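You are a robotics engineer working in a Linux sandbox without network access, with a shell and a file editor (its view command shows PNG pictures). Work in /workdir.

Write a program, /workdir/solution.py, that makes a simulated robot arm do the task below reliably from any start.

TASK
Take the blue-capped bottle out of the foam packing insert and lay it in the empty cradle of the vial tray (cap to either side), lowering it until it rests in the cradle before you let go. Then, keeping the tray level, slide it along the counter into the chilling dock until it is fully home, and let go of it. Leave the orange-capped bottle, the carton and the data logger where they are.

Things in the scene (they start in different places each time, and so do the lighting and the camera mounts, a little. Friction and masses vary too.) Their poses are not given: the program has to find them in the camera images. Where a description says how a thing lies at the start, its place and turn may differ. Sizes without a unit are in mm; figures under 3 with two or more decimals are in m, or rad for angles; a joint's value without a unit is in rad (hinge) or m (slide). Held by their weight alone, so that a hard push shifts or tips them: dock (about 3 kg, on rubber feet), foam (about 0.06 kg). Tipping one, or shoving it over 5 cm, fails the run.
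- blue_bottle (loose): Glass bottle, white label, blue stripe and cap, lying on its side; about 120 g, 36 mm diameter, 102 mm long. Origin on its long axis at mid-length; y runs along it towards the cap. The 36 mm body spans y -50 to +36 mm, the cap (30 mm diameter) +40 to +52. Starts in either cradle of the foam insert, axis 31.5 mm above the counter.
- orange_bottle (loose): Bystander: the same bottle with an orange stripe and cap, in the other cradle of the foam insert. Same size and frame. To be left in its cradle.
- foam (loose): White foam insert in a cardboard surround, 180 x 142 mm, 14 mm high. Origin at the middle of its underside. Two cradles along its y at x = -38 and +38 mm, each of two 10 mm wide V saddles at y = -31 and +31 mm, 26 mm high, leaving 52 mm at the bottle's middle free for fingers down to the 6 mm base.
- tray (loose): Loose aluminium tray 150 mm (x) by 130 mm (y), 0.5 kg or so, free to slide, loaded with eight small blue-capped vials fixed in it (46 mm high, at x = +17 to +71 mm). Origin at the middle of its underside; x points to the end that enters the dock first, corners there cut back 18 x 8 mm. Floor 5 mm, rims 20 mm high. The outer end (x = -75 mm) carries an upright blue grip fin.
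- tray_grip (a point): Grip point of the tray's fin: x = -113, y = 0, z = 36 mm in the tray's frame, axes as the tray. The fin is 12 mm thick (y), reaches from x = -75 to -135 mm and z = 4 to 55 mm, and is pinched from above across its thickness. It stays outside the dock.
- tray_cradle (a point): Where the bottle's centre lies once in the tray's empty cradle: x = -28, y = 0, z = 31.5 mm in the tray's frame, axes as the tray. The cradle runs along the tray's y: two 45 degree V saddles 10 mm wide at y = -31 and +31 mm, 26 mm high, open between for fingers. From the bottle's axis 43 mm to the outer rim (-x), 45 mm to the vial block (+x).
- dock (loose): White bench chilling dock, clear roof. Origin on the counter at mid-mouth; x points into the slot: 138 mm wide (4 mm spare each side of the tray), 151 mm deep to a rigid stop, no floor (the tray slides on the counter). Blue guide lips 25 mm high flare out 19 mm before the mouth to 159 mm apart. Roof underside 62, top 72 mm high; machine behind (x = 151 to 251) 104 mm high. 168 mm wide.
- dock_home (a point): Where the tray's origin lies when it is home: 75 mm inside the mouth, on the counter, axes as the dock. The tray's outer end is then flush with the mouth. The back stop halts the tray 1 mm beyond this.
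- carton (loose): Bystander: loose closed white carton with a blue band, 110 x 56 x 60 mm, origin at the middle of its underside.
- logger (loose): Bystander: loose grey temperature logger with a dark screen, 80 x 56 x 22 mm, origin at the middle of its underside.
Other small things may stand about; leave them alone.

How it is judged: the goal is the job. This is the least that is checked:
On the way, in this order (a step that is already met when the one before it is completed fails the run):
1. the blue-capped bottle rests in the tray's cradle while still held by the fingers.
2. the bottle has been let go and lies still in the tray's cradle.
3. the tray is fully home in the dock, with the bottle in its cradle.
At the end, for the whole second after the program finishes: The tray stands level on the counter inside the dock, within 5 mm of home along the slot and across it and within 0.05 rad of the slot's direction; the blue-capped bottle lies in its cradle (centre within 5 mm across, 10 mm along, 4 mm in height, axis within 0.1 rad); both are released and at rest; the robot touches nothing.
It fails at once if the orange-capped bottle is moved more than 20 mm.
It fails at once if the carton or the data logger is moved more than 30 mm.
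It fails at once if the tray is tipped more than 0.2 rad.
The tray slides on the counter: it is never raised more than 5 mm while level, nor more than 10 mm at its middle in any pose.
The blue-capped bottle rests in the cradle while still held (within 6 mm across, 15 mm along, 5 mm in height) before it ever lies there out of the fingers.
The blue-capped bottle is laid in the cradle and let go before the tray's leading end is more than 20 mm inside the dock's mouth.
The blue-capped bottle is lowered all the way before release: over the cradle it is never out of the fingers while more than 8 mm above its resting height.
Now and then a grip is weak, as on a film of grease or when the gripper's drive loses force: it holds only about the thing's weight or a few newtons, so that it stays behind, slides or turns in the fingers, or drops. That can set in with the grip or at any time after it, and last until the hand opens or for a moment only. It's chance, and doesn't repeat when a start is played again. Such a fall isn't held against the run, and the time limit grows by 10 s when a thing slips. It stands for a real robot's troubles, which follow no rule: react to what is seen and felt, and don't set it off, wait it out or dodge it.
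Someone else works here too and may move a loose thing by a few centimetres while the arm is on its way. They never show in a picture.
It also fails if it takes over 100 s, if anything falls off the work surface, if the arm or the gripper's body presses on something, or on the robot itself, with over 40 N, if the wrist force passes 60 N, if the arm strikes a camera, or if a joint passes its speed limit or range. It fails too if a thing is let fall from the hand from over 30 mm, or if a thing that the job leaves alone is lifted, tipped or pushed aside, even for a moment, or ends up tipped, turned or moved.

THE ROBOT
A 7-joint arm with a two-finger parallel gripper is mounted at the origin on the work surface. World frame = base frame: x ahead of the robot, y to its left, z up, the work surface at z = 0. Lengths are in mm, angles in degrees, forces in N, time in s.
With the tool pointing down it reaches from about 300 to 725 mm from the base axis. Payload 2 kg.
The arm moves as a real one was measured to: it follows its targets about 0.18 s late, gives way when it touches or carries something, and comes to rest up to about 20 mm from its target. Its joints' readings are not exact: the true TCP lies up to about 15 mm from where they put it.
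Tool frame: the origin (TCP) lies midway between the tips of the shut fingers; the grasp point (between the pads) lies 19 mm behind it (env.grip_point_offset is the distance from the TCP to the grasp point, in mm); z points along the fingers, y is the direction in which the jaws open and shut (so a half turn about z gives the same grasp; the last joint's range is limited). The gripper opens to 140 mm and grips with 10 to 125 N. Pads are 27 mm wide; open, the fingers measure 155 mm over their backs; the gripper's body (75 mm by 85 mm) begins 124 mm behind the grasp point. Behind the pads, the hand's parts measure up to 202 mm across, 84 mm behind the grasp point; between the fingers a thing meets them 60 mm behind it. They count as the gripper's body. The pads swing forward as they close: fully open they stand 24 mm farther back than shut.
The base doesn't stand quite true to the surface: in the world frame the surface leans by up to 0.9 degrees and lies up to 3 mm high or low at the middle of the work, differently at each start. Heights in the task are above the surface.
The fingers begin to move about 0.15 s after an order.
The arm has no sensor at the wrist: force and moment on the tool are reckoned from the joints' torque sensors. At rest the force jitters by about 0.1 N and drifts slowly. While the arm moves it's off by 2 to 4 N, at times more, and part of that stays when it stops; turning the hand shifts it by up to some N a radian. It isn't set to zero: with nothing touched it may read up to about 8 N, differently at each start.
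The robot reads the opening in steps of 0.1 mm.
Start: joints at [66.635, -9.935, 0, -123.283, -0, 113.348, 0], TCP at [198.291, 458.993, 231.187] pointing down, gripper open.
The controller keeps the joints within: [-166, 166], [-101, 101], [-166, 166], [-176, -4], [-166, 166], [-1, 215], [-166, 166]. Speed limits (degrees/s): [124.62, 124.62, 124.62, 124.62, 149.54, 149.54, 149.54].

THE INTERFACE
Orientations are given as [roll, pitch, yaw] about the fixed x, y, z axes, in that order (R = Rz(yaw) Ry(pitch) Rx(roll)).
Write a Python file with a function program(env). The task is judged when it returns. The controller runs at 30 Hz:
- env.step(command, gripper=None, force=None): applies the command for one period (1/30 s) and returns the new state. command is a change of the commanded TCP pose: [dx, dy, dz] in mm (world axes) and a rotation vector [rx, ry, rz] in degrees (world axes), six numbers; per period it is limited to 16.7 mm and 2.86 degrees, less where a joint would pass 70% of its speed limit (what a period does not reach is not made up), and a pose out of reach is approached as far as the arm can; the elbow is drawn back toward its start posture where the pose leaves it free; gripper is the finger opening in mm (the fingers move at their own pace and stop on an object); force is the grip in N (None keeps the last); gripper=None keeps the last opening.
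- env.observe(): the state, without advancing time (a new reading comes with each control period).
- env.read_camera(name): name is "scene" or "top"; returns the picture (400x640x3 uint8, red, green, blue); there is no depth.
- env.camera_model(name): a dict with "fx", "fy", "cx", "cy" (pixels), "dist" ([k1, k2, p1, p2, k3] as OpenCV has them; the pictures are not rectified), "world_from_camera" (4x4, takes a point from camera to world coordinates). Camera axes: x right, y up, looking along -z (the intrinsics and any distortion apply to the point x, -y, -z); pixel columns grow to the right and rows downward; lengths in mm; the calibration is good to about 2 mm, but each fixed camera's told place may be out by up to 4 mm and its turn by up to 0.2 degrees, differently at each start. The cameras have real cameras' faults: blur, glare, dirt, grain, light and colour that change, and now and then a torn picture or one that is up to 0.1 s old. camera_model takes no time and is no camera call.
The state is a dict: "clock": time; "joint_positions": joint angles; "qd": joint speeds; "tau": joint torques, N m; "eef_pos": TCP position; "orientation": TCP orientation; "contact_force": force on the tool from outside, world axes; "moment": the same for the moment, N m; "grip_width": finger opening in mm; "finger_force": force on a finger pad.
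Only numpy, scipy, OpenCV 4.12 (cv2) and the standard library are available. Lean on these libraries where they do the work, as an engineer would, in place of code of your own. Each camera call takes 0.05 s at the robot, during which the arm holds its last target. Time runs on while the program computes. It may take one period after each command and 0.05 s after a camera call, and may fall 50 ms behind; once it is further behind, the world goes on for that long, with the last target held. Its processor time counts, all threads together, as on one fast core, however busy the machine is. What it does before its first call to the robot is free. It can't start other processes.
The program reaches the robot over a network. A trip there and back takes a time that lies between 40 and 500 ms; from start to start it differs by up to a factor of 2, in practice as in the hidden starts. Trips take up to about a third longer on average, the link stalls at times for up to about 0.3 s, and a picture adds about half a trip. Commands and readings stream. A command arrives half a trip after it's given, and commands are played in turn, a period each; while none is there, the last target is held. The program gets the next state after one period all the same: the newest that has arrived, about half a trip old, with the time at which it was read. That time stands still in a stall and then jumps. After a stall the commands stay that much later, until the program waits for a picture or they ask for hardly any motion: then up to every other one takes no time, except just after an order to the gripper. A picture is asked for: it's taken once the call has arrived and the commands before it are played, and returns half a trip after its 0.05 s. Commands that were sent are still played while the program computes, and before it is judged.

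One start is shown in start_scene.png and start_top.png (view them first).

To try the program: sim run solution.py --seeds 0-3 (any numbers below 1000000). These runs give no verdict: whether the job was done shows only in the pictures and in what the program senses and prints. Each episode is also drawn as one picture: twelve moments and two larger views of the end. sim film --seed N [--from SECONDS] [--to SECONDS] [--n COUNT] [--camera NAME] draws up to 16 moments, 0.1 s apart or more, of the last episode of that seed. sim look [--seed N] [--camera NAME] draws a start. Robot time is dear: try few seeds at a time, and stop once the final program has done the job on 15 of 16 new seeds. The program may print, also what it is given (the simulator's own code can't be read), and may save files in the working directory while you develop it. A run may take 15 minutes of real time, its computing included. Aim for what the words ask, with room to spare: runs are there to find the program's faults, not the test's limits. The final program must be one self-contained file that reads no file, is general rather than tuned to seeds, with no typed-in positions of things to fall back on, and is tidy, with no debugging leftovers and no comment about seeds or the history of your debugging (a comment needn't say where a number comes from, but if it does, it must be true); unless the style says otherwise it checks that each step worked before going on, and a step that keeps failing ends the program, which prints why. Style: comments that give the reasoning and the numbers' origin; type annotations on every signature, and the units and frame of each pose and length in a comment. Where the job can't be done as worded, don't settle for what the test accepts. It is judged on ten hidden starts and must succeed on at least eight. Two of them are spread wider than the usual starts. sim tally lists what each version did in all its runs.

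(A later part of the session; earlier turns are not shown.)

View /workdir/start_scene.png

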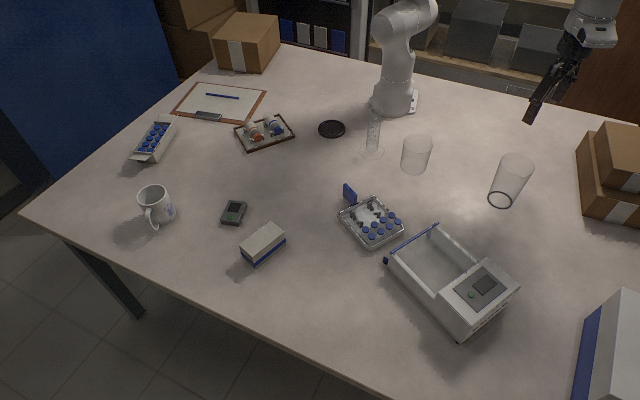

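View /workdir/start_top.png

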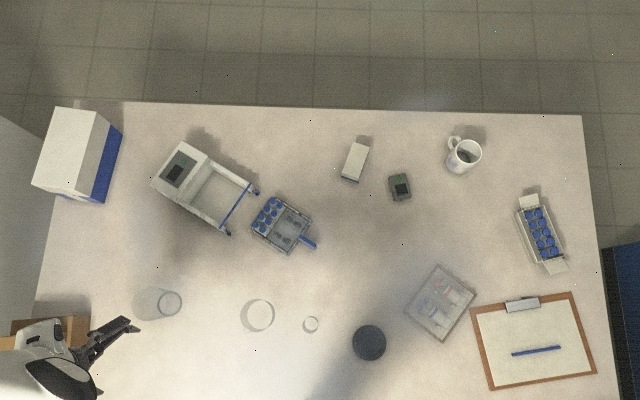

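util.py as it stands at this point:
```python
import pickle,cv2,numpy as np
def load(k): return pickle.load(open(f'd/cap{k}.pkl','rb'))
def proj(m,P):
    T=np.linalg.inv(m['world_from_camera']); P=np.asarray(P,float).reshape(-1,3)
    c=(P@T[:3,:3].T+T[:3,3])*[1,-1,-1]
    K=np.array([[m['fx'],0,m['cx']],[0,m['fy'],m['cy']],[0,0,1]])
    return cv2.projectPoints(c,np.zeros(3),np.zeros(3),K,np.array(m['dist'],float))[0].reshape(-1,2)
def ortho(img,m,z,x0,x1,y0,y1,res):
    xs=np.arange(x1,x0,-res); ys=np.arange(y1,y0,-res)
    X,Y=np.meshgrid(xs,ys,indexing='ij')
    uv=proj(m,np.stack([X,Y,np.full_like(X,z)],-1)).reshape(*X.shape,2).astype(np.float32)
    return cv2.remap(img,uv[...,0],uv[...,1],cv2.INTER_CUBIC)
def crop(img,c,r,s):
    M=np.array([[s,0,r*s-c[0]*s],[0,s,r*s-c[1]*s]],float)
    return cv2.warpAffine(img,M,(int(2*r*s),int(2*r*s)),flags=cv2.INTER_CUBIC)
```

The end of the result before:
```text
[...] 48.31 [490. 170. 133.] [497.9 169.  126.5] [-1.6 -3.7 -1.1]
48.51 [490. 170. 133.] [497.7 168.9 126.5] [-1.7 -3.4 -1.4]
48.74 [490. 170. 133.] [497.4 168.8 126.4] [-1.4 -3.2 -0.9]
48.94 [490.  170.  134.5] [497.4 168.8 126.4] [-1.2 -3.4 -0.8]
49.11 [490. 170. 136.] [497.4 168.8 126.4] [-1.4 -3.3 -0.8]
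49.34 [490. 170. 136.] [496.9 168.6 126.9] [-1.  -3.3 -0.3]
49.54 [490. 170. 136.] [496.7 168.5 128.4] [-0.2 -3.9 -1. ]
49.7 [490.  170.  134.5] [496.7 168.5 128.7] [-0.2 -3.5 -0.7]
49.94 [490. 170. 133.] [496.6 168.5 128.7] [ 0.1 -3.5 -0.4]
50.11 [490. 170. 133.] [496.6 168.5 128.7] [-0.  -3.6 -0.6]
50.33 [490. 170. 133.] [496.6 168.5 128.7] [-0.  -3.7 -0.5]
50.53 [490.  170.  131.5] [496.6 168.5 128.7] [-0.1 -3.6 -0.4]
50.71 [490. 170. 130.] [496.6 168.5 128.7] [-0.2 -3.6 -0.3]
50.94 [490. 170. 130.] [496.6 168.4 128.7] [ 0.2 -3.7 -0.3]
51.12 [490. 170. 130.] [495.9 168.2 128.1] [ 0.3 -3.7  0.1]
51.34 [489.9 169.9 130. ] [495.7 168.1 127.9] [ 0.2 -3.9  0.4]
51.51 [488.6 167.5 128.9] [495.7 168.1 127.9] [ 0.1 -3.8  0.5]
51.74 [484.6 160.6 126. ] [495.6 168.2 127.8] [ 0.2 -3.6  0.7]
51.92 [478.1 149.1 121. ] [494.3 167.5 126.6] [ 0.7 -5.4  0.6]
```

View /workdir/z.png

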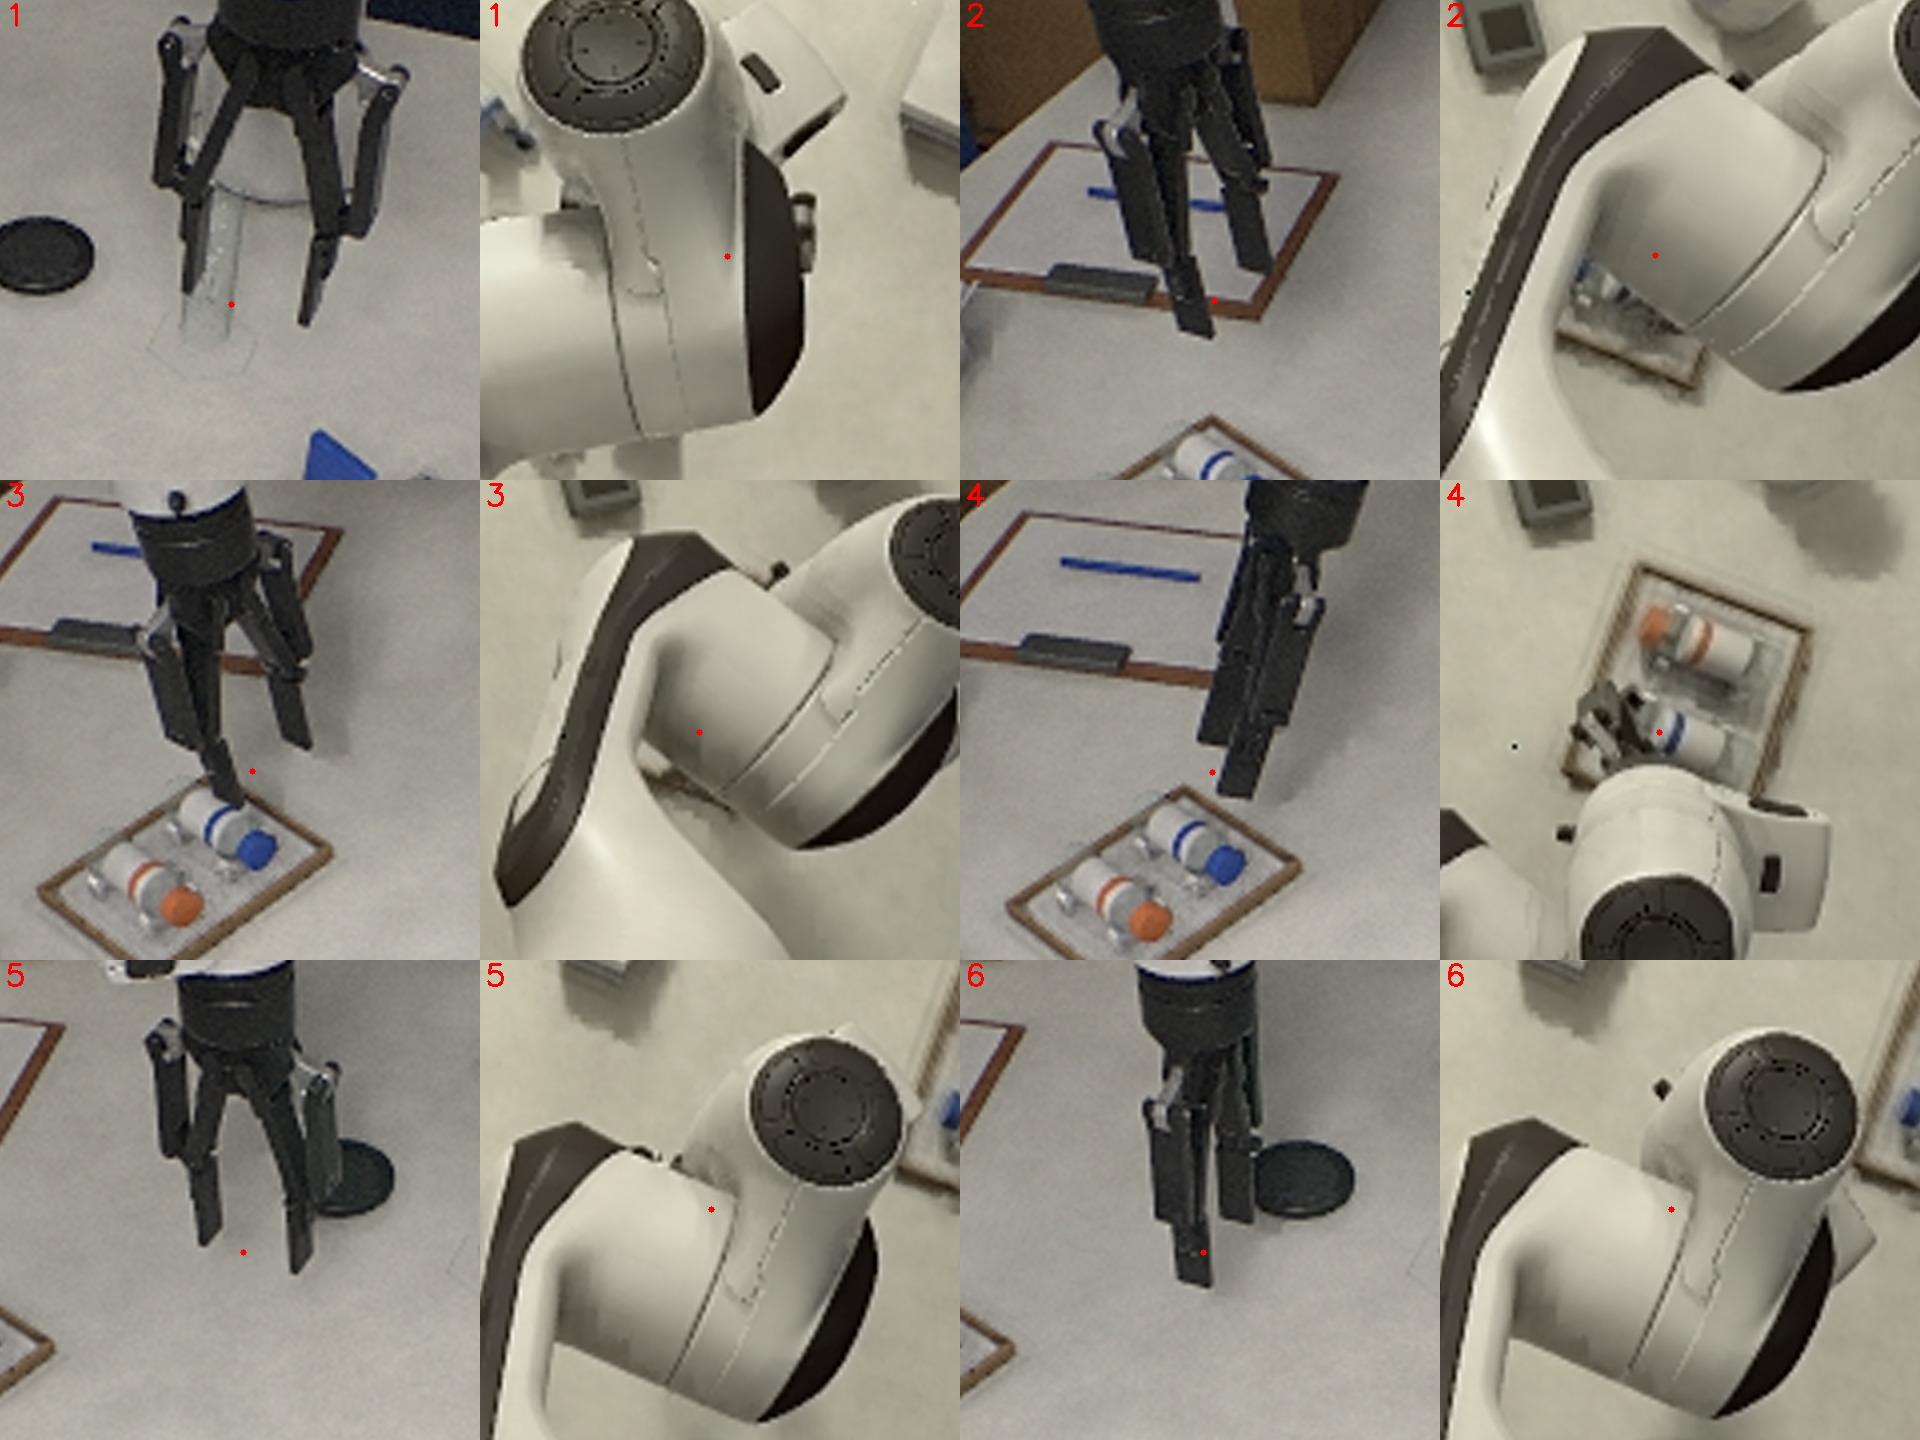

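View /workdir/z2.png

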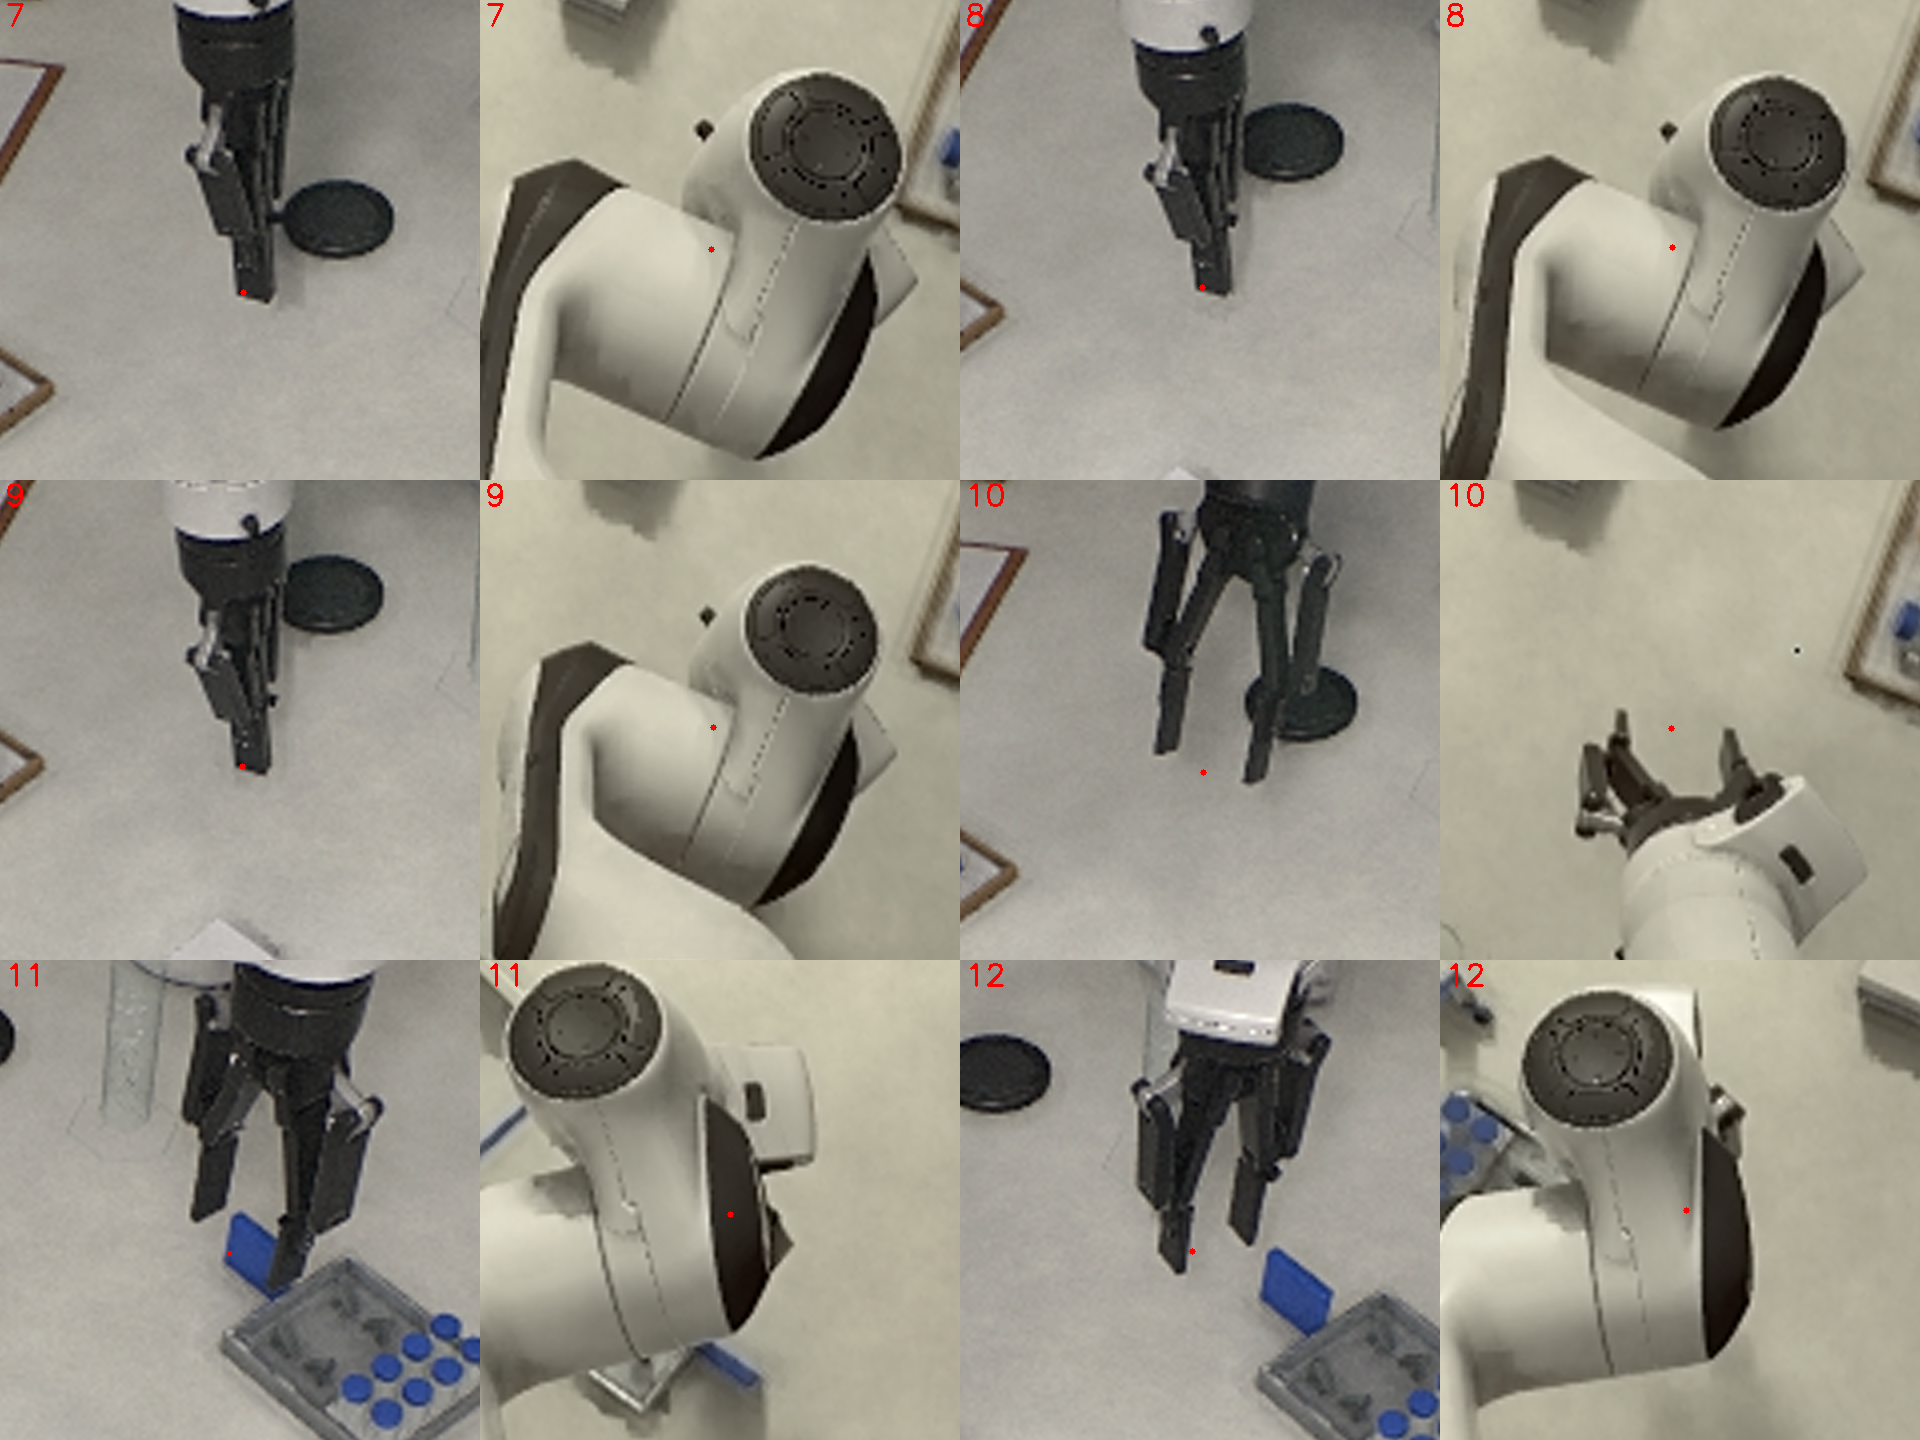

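```bash
cd /workdir; python3 -c "
from util import *
def chroma(im):
    f=cv2.GaussianBlur(im.astype(np.float32),(0,0),0.6)
    r,g,b=cv2.split(f); s=r+g+b+45
    c=np.dstack([1.5*(b-r)/s,1.5*(2*g-r-b)/s])
    sm=cv2.resize(c,None,fx=.25,fy=.25,interpolation=cv2.INTER_AREA)
    from scipy.ndimage import median_filter
    return c-cv2.resize(median_filter(sm,(15,15,1)),(640,400))
for n in ('scene','top'):
  ims=[]
  for k in range(12):
    d=load(k); c=chroma(d[n][0]); ims.append(np.clip(128+c[...,0]*300,0,255))
    g=[cv2.GaussianBlur(i.astype(np.float32).mean(2),(0,0),1) for i in d[n]]
    print(n,k,[round(float(np.percentile(abs(g[i]/g[i].mean()-g[j]/g[j].mean()),99.8)),2) for i,j in((0,1),(1,2),(0,2))],[np.round(cv2.phaseCorrelate(g[0],g[j])[0],2) for j in (1,2)])
  cv2.imwrite(f'm_{n}.png',np.vstack([np.hstack(ims[i*3:i*3+3]) for i in range(4)]))
"
```

View /workdir/m_scene.png

View /workdir/m_top.png

```text
scene 0 [0.35, 0.24, 0.25] [array([0.01, 0.01]), array([0.01, 0.01])]
scene 1 [0.1, 0.02, 0.1] [array([0.01, 0.01]), array([0.  , 0.01])]
scene 2 [0.03, 0.07, 0.08] [array([ 0., -0.]), array([ 0.01, -0.  ])]
scene 3 [0.08, 0.08, 0.05] [array([0., 0.]), array([-0.,  0.])]
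scene 4 [0.2, 0.09, 0.15] [array([0.  , 0.01]), array([-0.01, -0.  ])]
scene 5 [0.08, 0.07, 0.08] [array([ 0.01, -0.  ]), array([0.  , 0.01])]
scene 6 [0.04, 0.04, 0.04] [array([ 0.01, -0.  ]), array([0., 0.])]
scene 7 [0.02, 0.03, 0.03] [array([0.  , 0.01]), array([-0.  ,  0.01])]
scene 8 [0.02, 0.02, 0.02] [array([0., 0.]), array([ 0., -0.])]
scene 9 [0.02, 0.03, 0.02] [array([0., 0.]), array([-0.  , -0.01])]
scene 10 [0.02, 0.02, 0.02] [array([-0.01,  0.  ]), array([0., 0.])]
scene 11 [0.02, 0.02, 0.03] [array([ 0.  , -0.01]), array([-0.  , -0.01])]
top 0 [0.0, 0.0, 0.0] [array([-0., -0.]), array([-0., -0.])]
top 1 [0.0, 0.0, 0.0] [array([-0.01,  0.  ]), array([-0.,  0.])]
top 2 [0.09, 0.09, 0.06] [array([0.  , 0.01]), array([0.01, 0.02])]
top 3 [0.01, 0.02, 0.01] [array([0.01, 0.01]), array([-0.,  0.])]
top 4 [0.13, 0.06, 0.1] [array([-0.01,  0.  ]), array([-0.,  0.])]
top 5 [0.0, 0.0, 0.0] [array([0., 0.]), array([0., 0.])]
top 6 [0.08, 0.06, 0.05] [array([ 0.01, -0.01]), array([-0.01, -0.02])]
top 7 [0.02, 0.01, 0.02] [array([-0.01,  0.  ]), array([-0.,  0.])]
top 8 [0.16, 0.25, 0.19] [array([0., 0.]), array([ 0., -0.])]
top 9 [0.06, 0.06, 0.06] [array([-0.01, -0.04]), array([ 0.  , -0.01])]
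top 10 [0.01, 0.01, 0.01] [array([-0.01, -0.  ]), array([-0.01, -0.  ])]
top 11 [0.06, 0.26, 0.27] [array([-0.,  0.]), array([0.02, 0.07])]
[ WARN:0@2.743] global loadsave.cpp:1063 imwrite_ Unsupported depth image for selected encoder is fallbacked to CV_8U.
```

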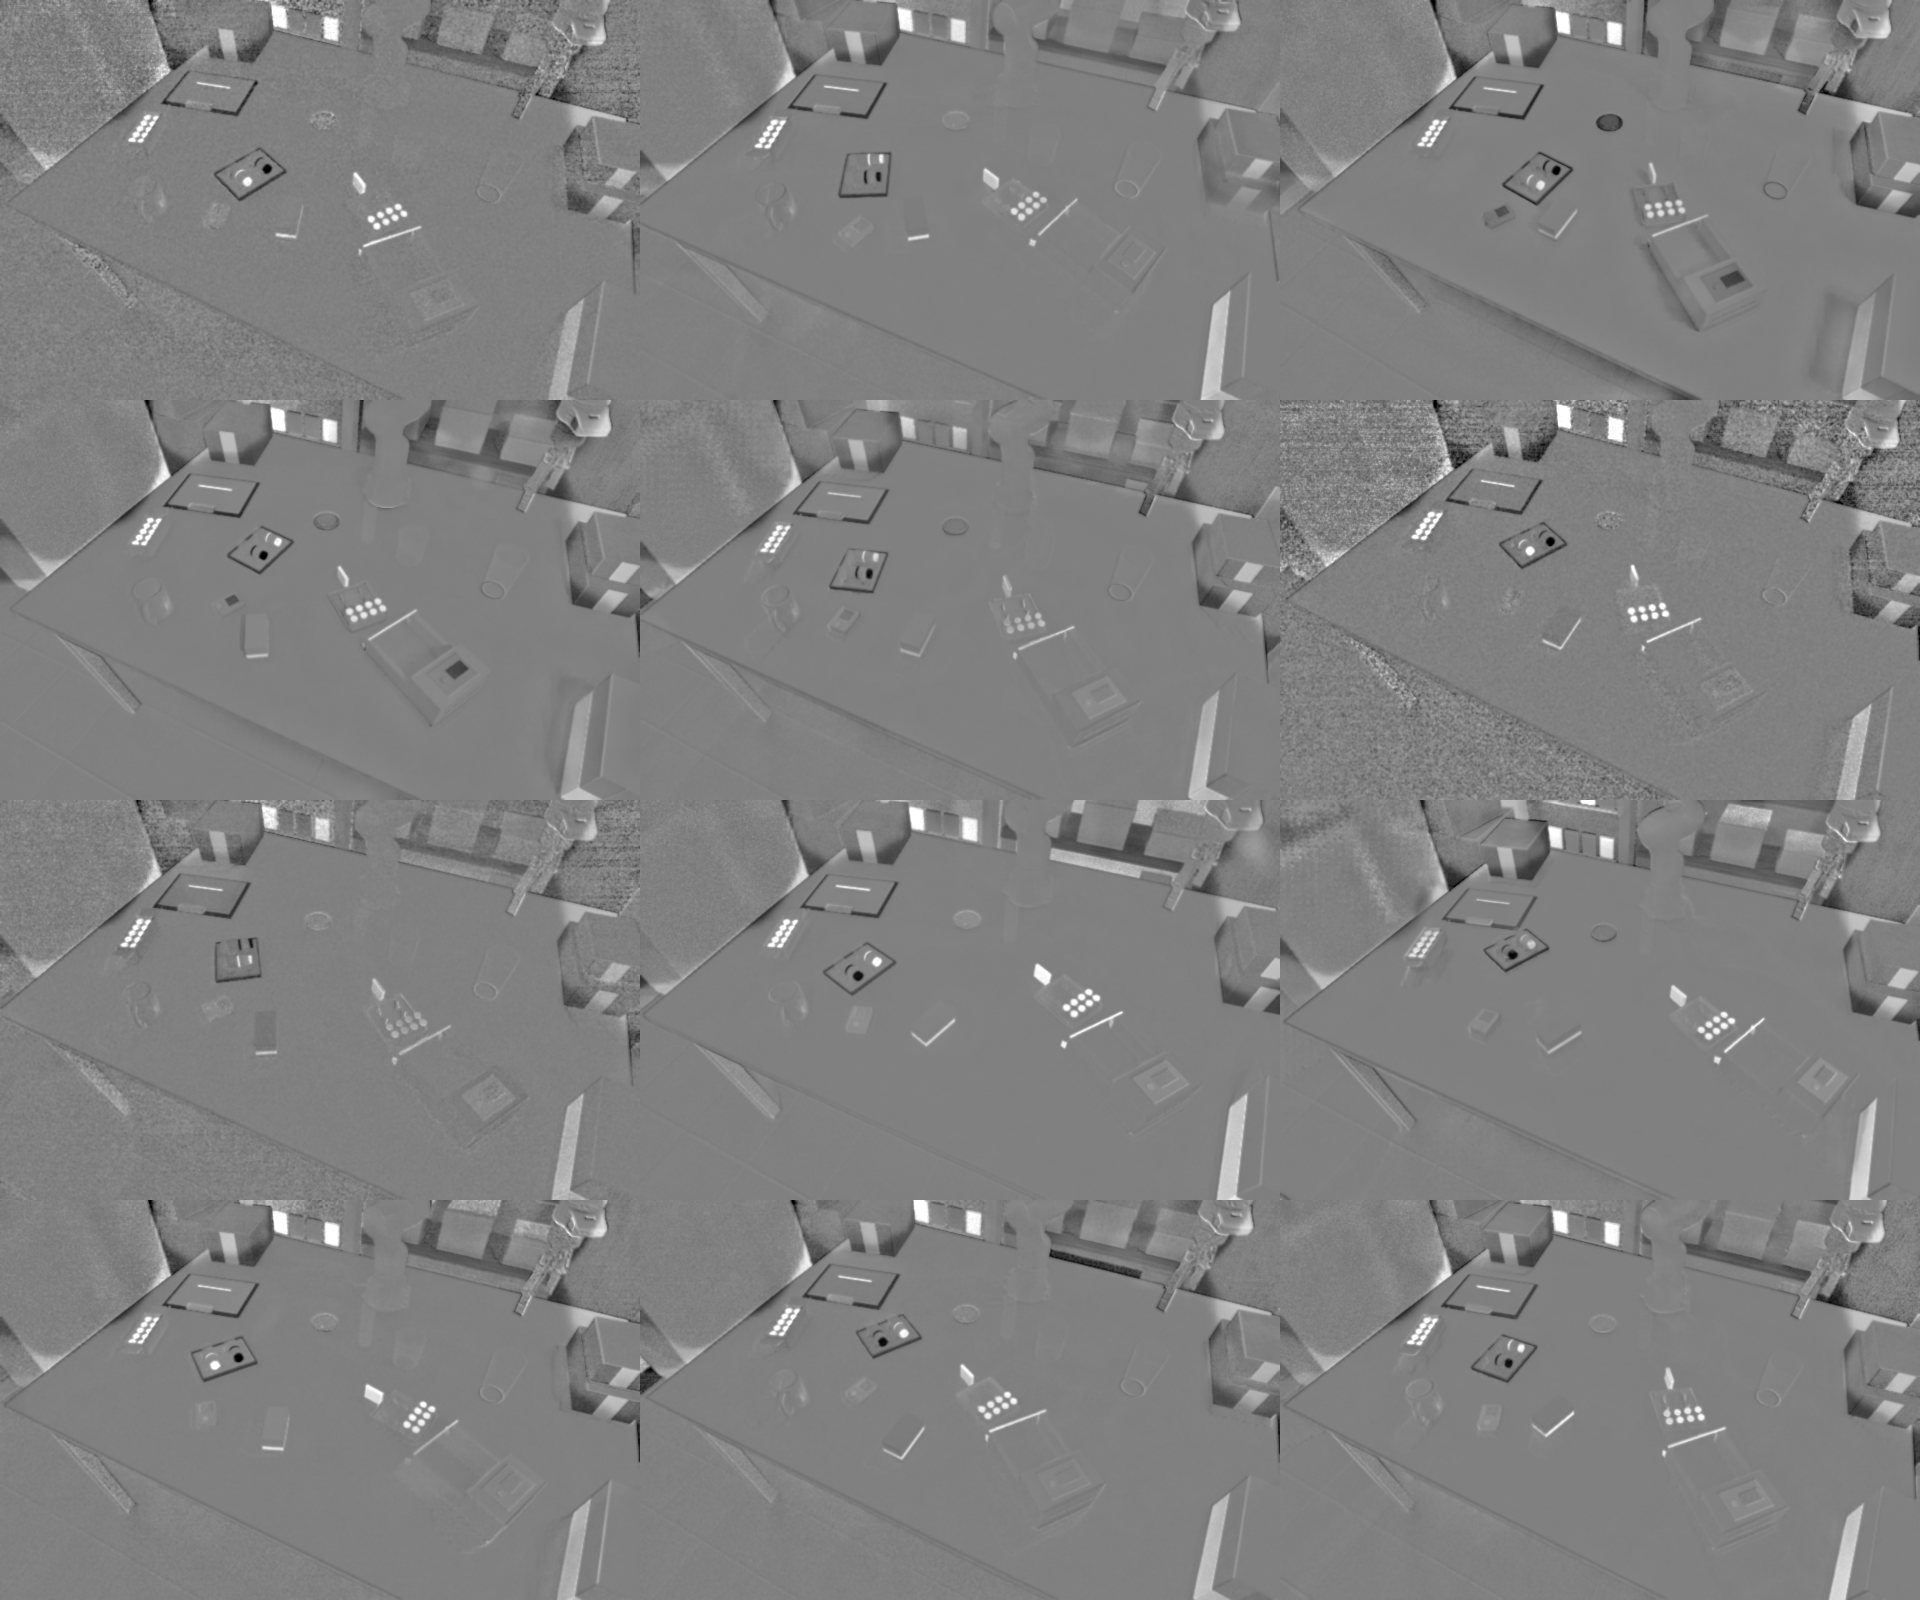

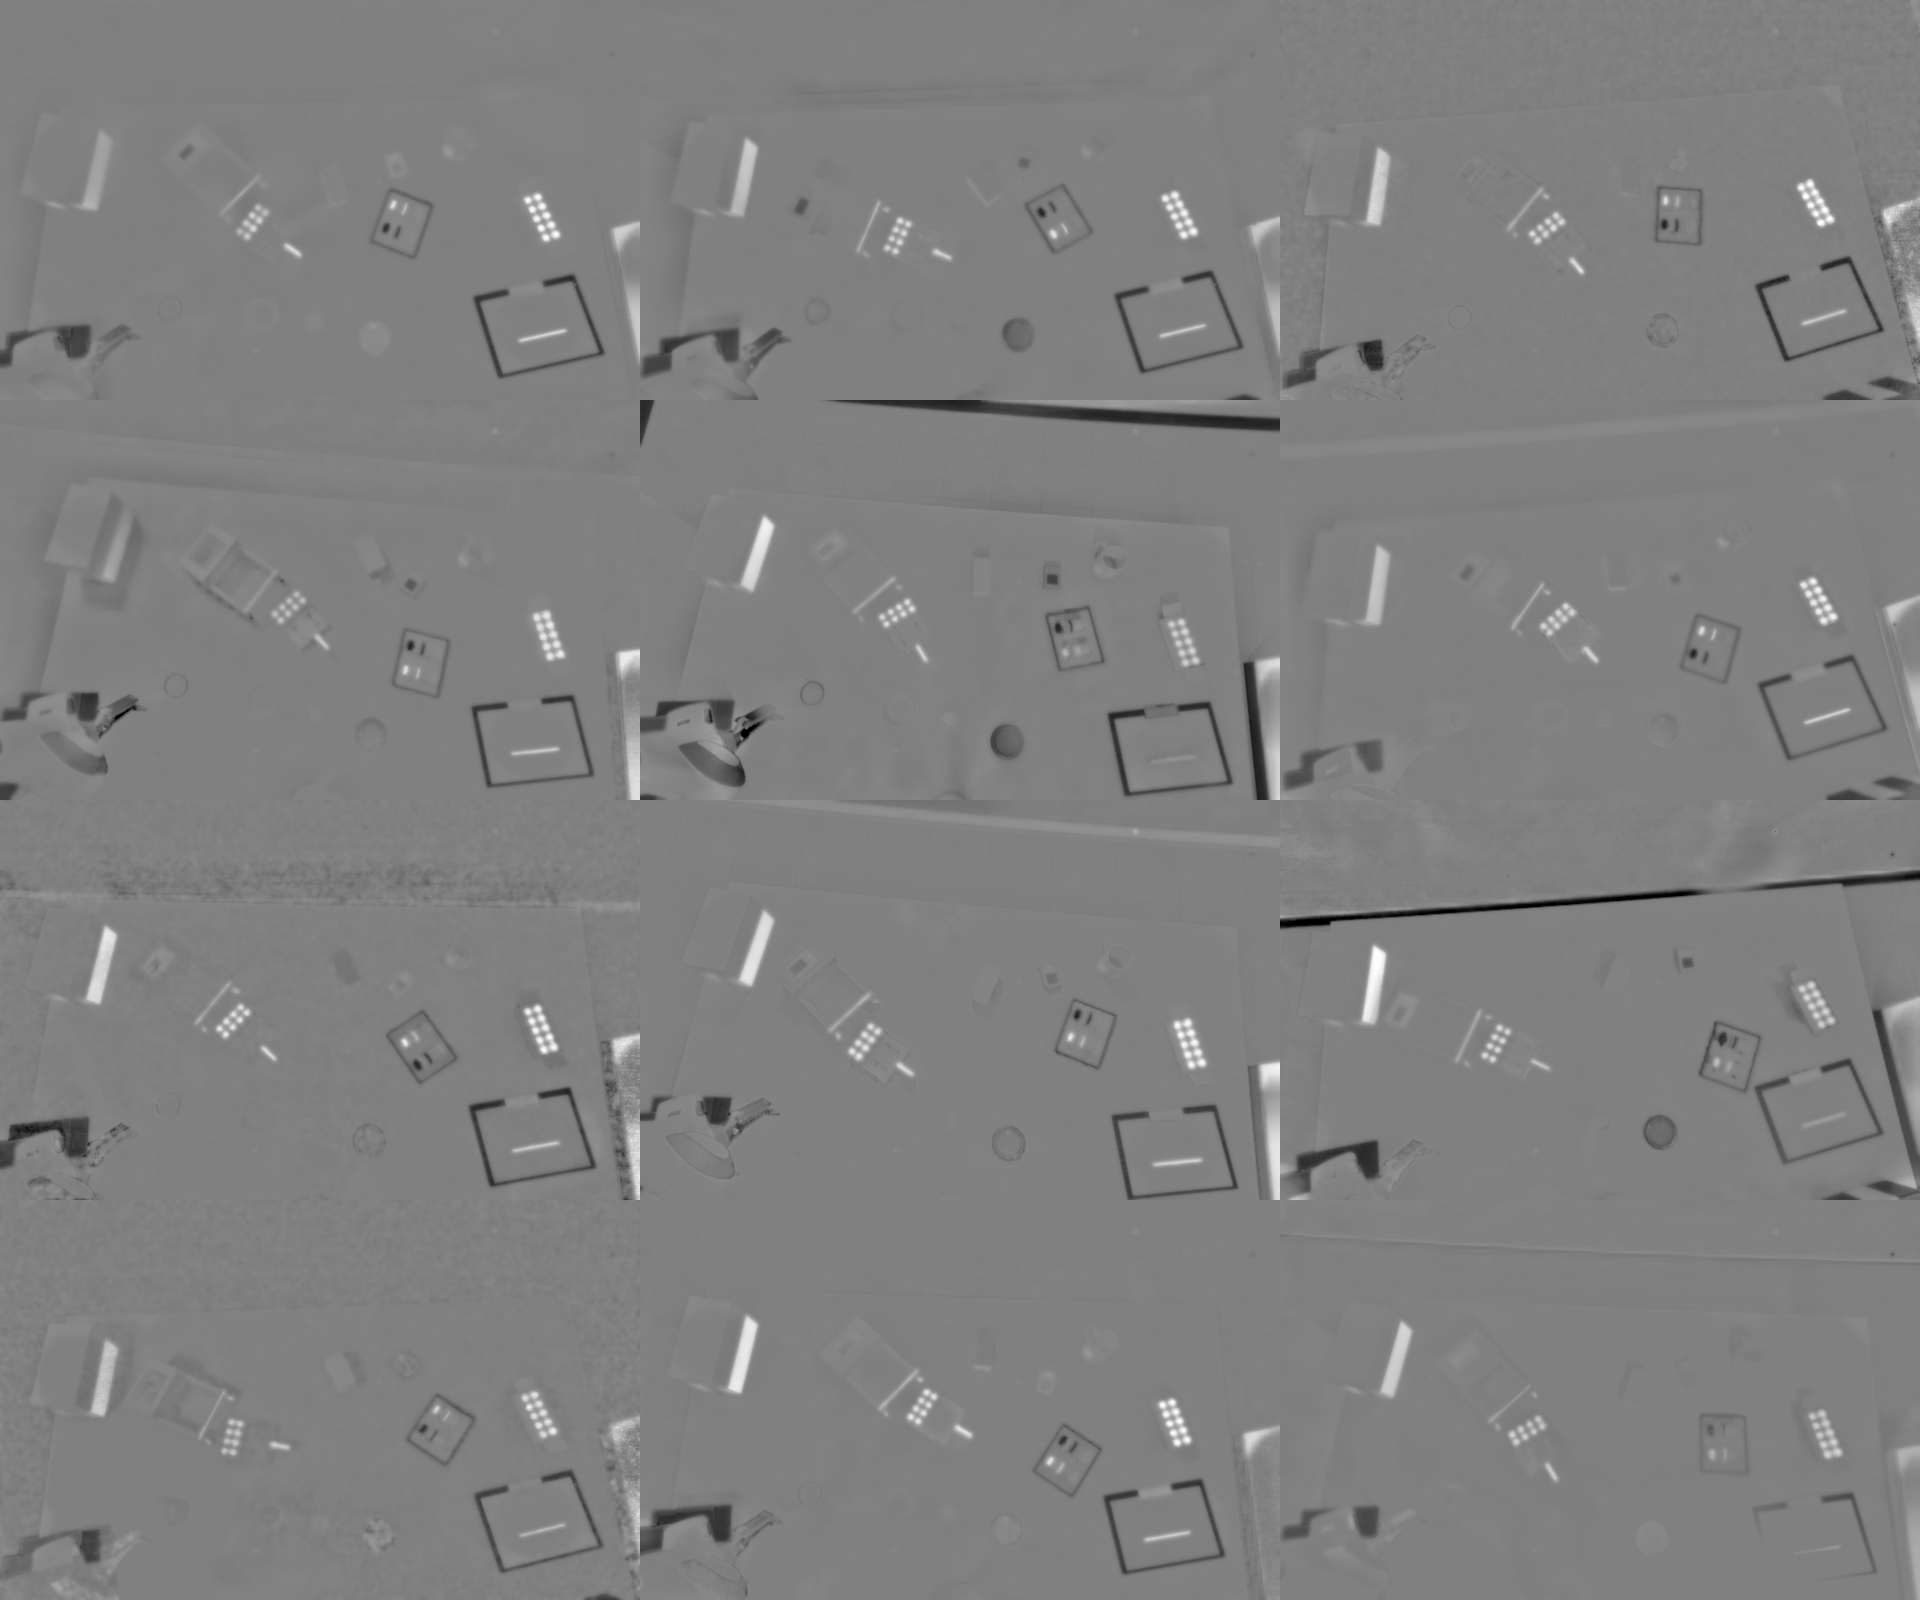

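```bash
cd /workdir; cat > vis.py <<'E'
from __future__ import annotations

from dataclasses import dataclass
from itertools import product
from typing import Any, Callable, Sequence

import cv2
import numpy as np
from scipy.optimize import least_squares
from scipy.spatial.transform import Rotation

Array = np.ndarray
BLUE, ORANGE, BROWN, GREEN, PLAIN = 1.0, -1.0, -0.7, 0.8, 0.0

@dataclass
class Solid:
    points: Array
    tint: float
    layer: int = 0

def box(x,y,z,tint,layer=0):
    return Solid(np.array(list(product(x, y, z)), float), tint, layer)

def cylinder(axis,centre,radius,span,tint):
    a = np.linspace(0, 2*np.pi, 16, endpoint=False)
    ring = np.c_[np.cos(a), np.sin(a)]*radius*1.013 + centre
    return Solid(np.vstack([np.insert(ring, axis, s, axis=1) for s in span]), tint)

def turn(yaw): return Rotation.from_euler("z", yaw, degrees=True)

def placed(solids, position, rotation):
    m = rotation.as_matrix()
    return [Solid(s.points @ m.T + position, s.tint, s.layer) for s in solids]

class Camera:
    def __init__(self, model):
        pose = np.asarray(model["world_from_camera"], float)
        self.position = pose[:3, 3]
        self.axes = pose[:3, :3] * [1, -1, -1]
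        self.matrix = np.array([[model["fx"], 0, model["cx"]], [0, model["fy"], model["cy"]], [0, 0, 1]])
        self.dist = np.asarray(model["dist"], float)
    def project(self, points):
        local = (np.reshape(points, (-1, 3)) - self.position) @ self.axes
        return cv2.projectPoints(local, np.zeros(3), np.zeros(3), self.matrix, self.dist)[0].reshape(-1, 2)
    def draw(self, solids, corner, size, fine=4):
        pixels = (self.project(np.vstack([s.points for s in solids])) - corner + 0.5) * fine - 0.5
        outlines = np.split(np.round(pixels * 16).astype(np.int32), np.cumsum([len(s.points) for s in solids])[:-1])
        canvas = np.zeros((size[1]*fine, size[0]*fine), np.float32)
        for s, outline in sorted(zip(solids, outlines), key=lambda so: (so[0].layer, -np.linalg.norm(so[0].points.mean(0) - self.position))):
            cv2.fillConvexPoly(canvas, cv2.convexHull(outline), s.tint, cv2.LINE_8, 4)
        return cv2.GaussianBlur(cv2.resize(canvas, tuple(size), interpolation=cv2.INTER_AREA), (0, 0), 0.9)

def tint_map(rgb):
    small = cv2.resize(rgb, None, fx=0.25, fy=0.25, interpolation=cv2.INTER_AREA)
    white = cv2.resize(cv2.medianBlur(small, 19), rgb.shape[1::-1]).astype(np.float32)
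    r, g, b = cv2.split(cv2.GaussianBlur(rgb.astype(np.float32), (0, 0), 0.6) / (white + 1))
    return 2 * (b - r + np.maximum(g - np.maximum(r, b), 0)) / (r + g + b + 1.0)

def fit(cam, image, shape, start, hidden=(), margin=5, dbg=None):
    px = cam.project(np.vstack([s.points for s in shape(start)]))
    lo = np.maximum(px.min(0).astype(int) - margin - 2, 0); hi = np.minimum(px.max(0).astype(int) + margin + 3, image.shape[::-1])
    size = hi - lo
    near = cv2.dilate((np.abs(cam.draw(shape(start), lo, size)) > 0.1).astype(np.uint8), np.ones((2*margin-1,)*2)) > 0
    if hidden: near &= cam.draw([Solid(s.points,1.) for s in hidden], lo, size) < 0.05
    seen = image[lo[1]:hi[1], lo[0]:hi[0]][near].astype(float)
    seen = (seen - seen.mean()) / (np.linalg.norm(seen - seen.mean()) + 1e-9)
    def residual(p):
        d = cam.draw(shape(p), lo, size)[near]; d = d - d.mean()
        return d / (np.linalg.norm(d) + 1e-9) - seen
    def jac(p):
        return np.stack([(residual(p+e) - residual(p-e))/1.5 for e in np.eye(len(p))*0.75], 1)
    r = least_squares(residual, start, jac, max_nfev=12, xtol=1e-5, ftol=1e-3,x_scale=1.0)
    if dbg is not None: dbg.append((image[lo[1]:hi[1], lo[0]:hi[0]], cam.draw(shape(r.x), lo, size), near))
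    return r.x, 1 - r.cost

def search(cam, image, probes, xs, ys, yaws, step=4.0):
    pad = int(np.hypot(probes[:,0],probes[:,1]).max()/step)+2
    gx = xs[0] + step*np.arange(-pad, len(xs)+pad); gy = ys[0] + step*np.arange(-pad, len(ys)+pad)
    X, Y = np.meshgrid(gx, gy, indexing="ij")
    maps = {}
    for z in set(probes[:,2]):
        uv = cam.project(np.dstack([X[::4,::4],Y[::4,::4],np.full(X[::4,::4].shape,z)])) if False else cam.project(np.dstack([X,Y,np.full(X.shape,z)]))
        maps[z] = cv2.remap(image, uv.reshape(*X.shape,2).astype(np.float32), None, cv2.INTER_LINEAR)
    w = probes[:,3]-probes[:,3].mean(); w/=np.linalg.norm(w)
    out = np.zeros((len(yaws),len(xs),len(ys)),np.float32)
    for k,yaw in enumerate(yaws):
        sh = np.round(turn(yaw).apply(probes[:,:3])[:,:2]/step).astype(int)+pad
        v = np.stack([maps[z][i:i+len(xs), j:j+len(ys)] for (i,j),z in zip(sh,probes[:,2])]).reshape(len(w),-1)
        var = np.einsum('ij,ij->j',v,v) - v.sum(0)**2/len(w)
        out[k] = ((w.astype(np.float32) @ v)/np.sqrt(var + len(w)*0.03**2)).reshape(len(xs),len(ys))
    return out
E
cat > g1.py <<'E'
from vis import *
from util import load,ortho
import time,pickle
trayP=np.array([(x,y,46,1) for x in(31,58) for y in(-45,-15,15,45)]+[(x,0,52,1) for x in(-85,-105,-125)]+[(x,y,52,0) for x in(-85,-105,-125) for y in(-35,35)]+[(x,y,46,0) for x in(31,58) for y in(-72,72)]+[(x,y,46,0) for x in(0,84) for y in(-45,-15,15,45)]+[(44,y,46,0) for y in(-30,0,30)],float)
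dockP=np.array([(2,y,72,1) for y in range(-75,76,25)]+[(x,y,72,0) for x in(-14,18) for y in range(-75,76,25)]+[(2,y,72,0) for y in(-98,98)],float)
foamP=np.array([(x,y,12,-1) for x in(-87,87) for y in(-50,-17,17,50)]+[(x,y,12,-1) for y in(-68,68) for x in(-75,-38,0,38,75)]+[(x,y,12,0) for x in(-103,-71,71,103) for y in(-40,0,40)]+[(x,y,12,0) for y in(-86,86) for x in(-70,0,70)]+[(0,0,12,0)],float)
xs=np.arange(250,800,4.);ys=np.arange(-600,600,4.);yaws=np.arange(0,360,4.)
res={}
for k in range(12):
    d=load(k);cams={n:Camera(d[n+'_m']) for n in('scene','top')};T={n:tint_map(np.mean(d[n],0).astype(np.uint8)) for n in cams}
    for nm,P in(('tray',trayP),('dock',dockP),('foam',foamP)):
        t=time.time()
        yw=yaws if nm=='tray' else yaws[:45]
        S={n:search(cams[n],cv2.GaussianBlur(T[n],(0,0),.8),P,xs,ys,yw) for n in cams}
        tot=S['scene']+np.stack([cv2.dilate(s,np.ones((5,5))) for s in S['top']])
        a,i,j=np.unravel_index(tot.argmax(),tot.shape);m=tot.max()
        t2=tot.copy();t2[:,max(i-12,0):i+12,max(j-12,0):j+12]=0
        print(k,nm,xs[i],ys[j],yw[a],round(m,2),round(t2.max(),2),round(S['scene'][a,i,j],2),round(time.time()-t,2))
        res[k,nm]=np.array([xs[i],ys[j],yw[a]])
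pickle.dump(res,open('d/coarse.pkl','wb'))
E
OMP_NUM_THREADS=1 python3 g1.py
```

```text
0 tray 530.0 168.0 52.0 1.9 1.5 0.98 1.0
0 dock 634.0 232.0 48.0 1.63 1.23 0.94 0.38
0 foam 550.0 -248.0 156.0 1.61 0.92 0.86 0.29
1 tray 514.0 160.0 64.0 1.9 1.49 0.97 0.6
1 dock 554.0 288.0 68.0 1.73 1.28 0.92 0.28
1 foam 574.0 -292.0 24.0 1.35 0.92 0.64 0.3
2 tray 522.0 148.0 32.0 1.9 1.54 0.95 0.61
2 dock 614.0 232.0 48.0 1.68 1.13 0.91 0.25
2 foam 574.0 -232.0 168.0 1.63 0.85 0.87 0.31
3 tray 554.0 96.0 48.0 1.9 1.51 0.97 0.47
3 dock 618.0 216.0 60.0 1.55 1.11 0.94 0.18
3 foam 458.0 -284.0 168.0 1.52 0.84 0.84 0.24
4 tray 542.0 192.0 36.0 1.84 1.45 0.9 0.42
4 dock 614.0 292.0 48.0 1.71 1.23 0.92 0.18
4 foam 546.0 -344.0 16.0 1.39 0.99 0.62 0.21
5 tray 542.0 112.0 40.0 1.9 1.48 0.97 0.41
5 dock 610.0 224.0 52.0 1.77 1.3 0.95 0.17
5 foam 454.0 -316.0 156.0 1.54 0.87 0.83 0.2
6 tray 542.0 232.0 48.0 1.83 1.43 0.89 0.43
6 dock 618.0 320.0 52.0 1.63 1.13 0.87 0.23
6 foam 510.0 -312.0 36.0 1.44 0.92 0.71 0.24
7 tray 450.0 264.0 64.0 1.92 1.53 0.98 0.45
7 dock 546.0 352.0 52.0 1.79 1.42 0.97 0.17
7 foam 570.0 -356.0 164.0 1.61 0.89 0.83 0.22
8 tray 510.0 276.0 60.0 1.9 1.54 0.97 0.43
8 dock 554.0 388.0 64.0 1.76 1.3 0.96 0.22
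8 foam 434.0 -384.0 156.0 1.5 0.9 0.75 0.23
9 tray 522.0 236.0 76.0 1.88 1.54 0.94 0.66
9 dock 594.0 340.0 64.0 1.57 1.15 0.86 0.29
9 foam 534.0 -360.0 144.0 1.47 0.92 0.73 0.24
10 tray 566.0 80.0 60.0 1.93 1.51 0.98 0.56
10 dock 634.0 188.0 48.0 1.8 1.19 0.95 0.25
10 foam 442.0 -332.0 148.0 1.46 0.92 0.76 0.23
11 tray 490.0 220.0 36.0 1.9 1.5 0.97 0.4
11 dock 602.0 296.0 48.0 1.56 1.12 0.94 0.15
11 foam 522.0 -360.0 0.0 1.23 0.66 0.81 0.21
```

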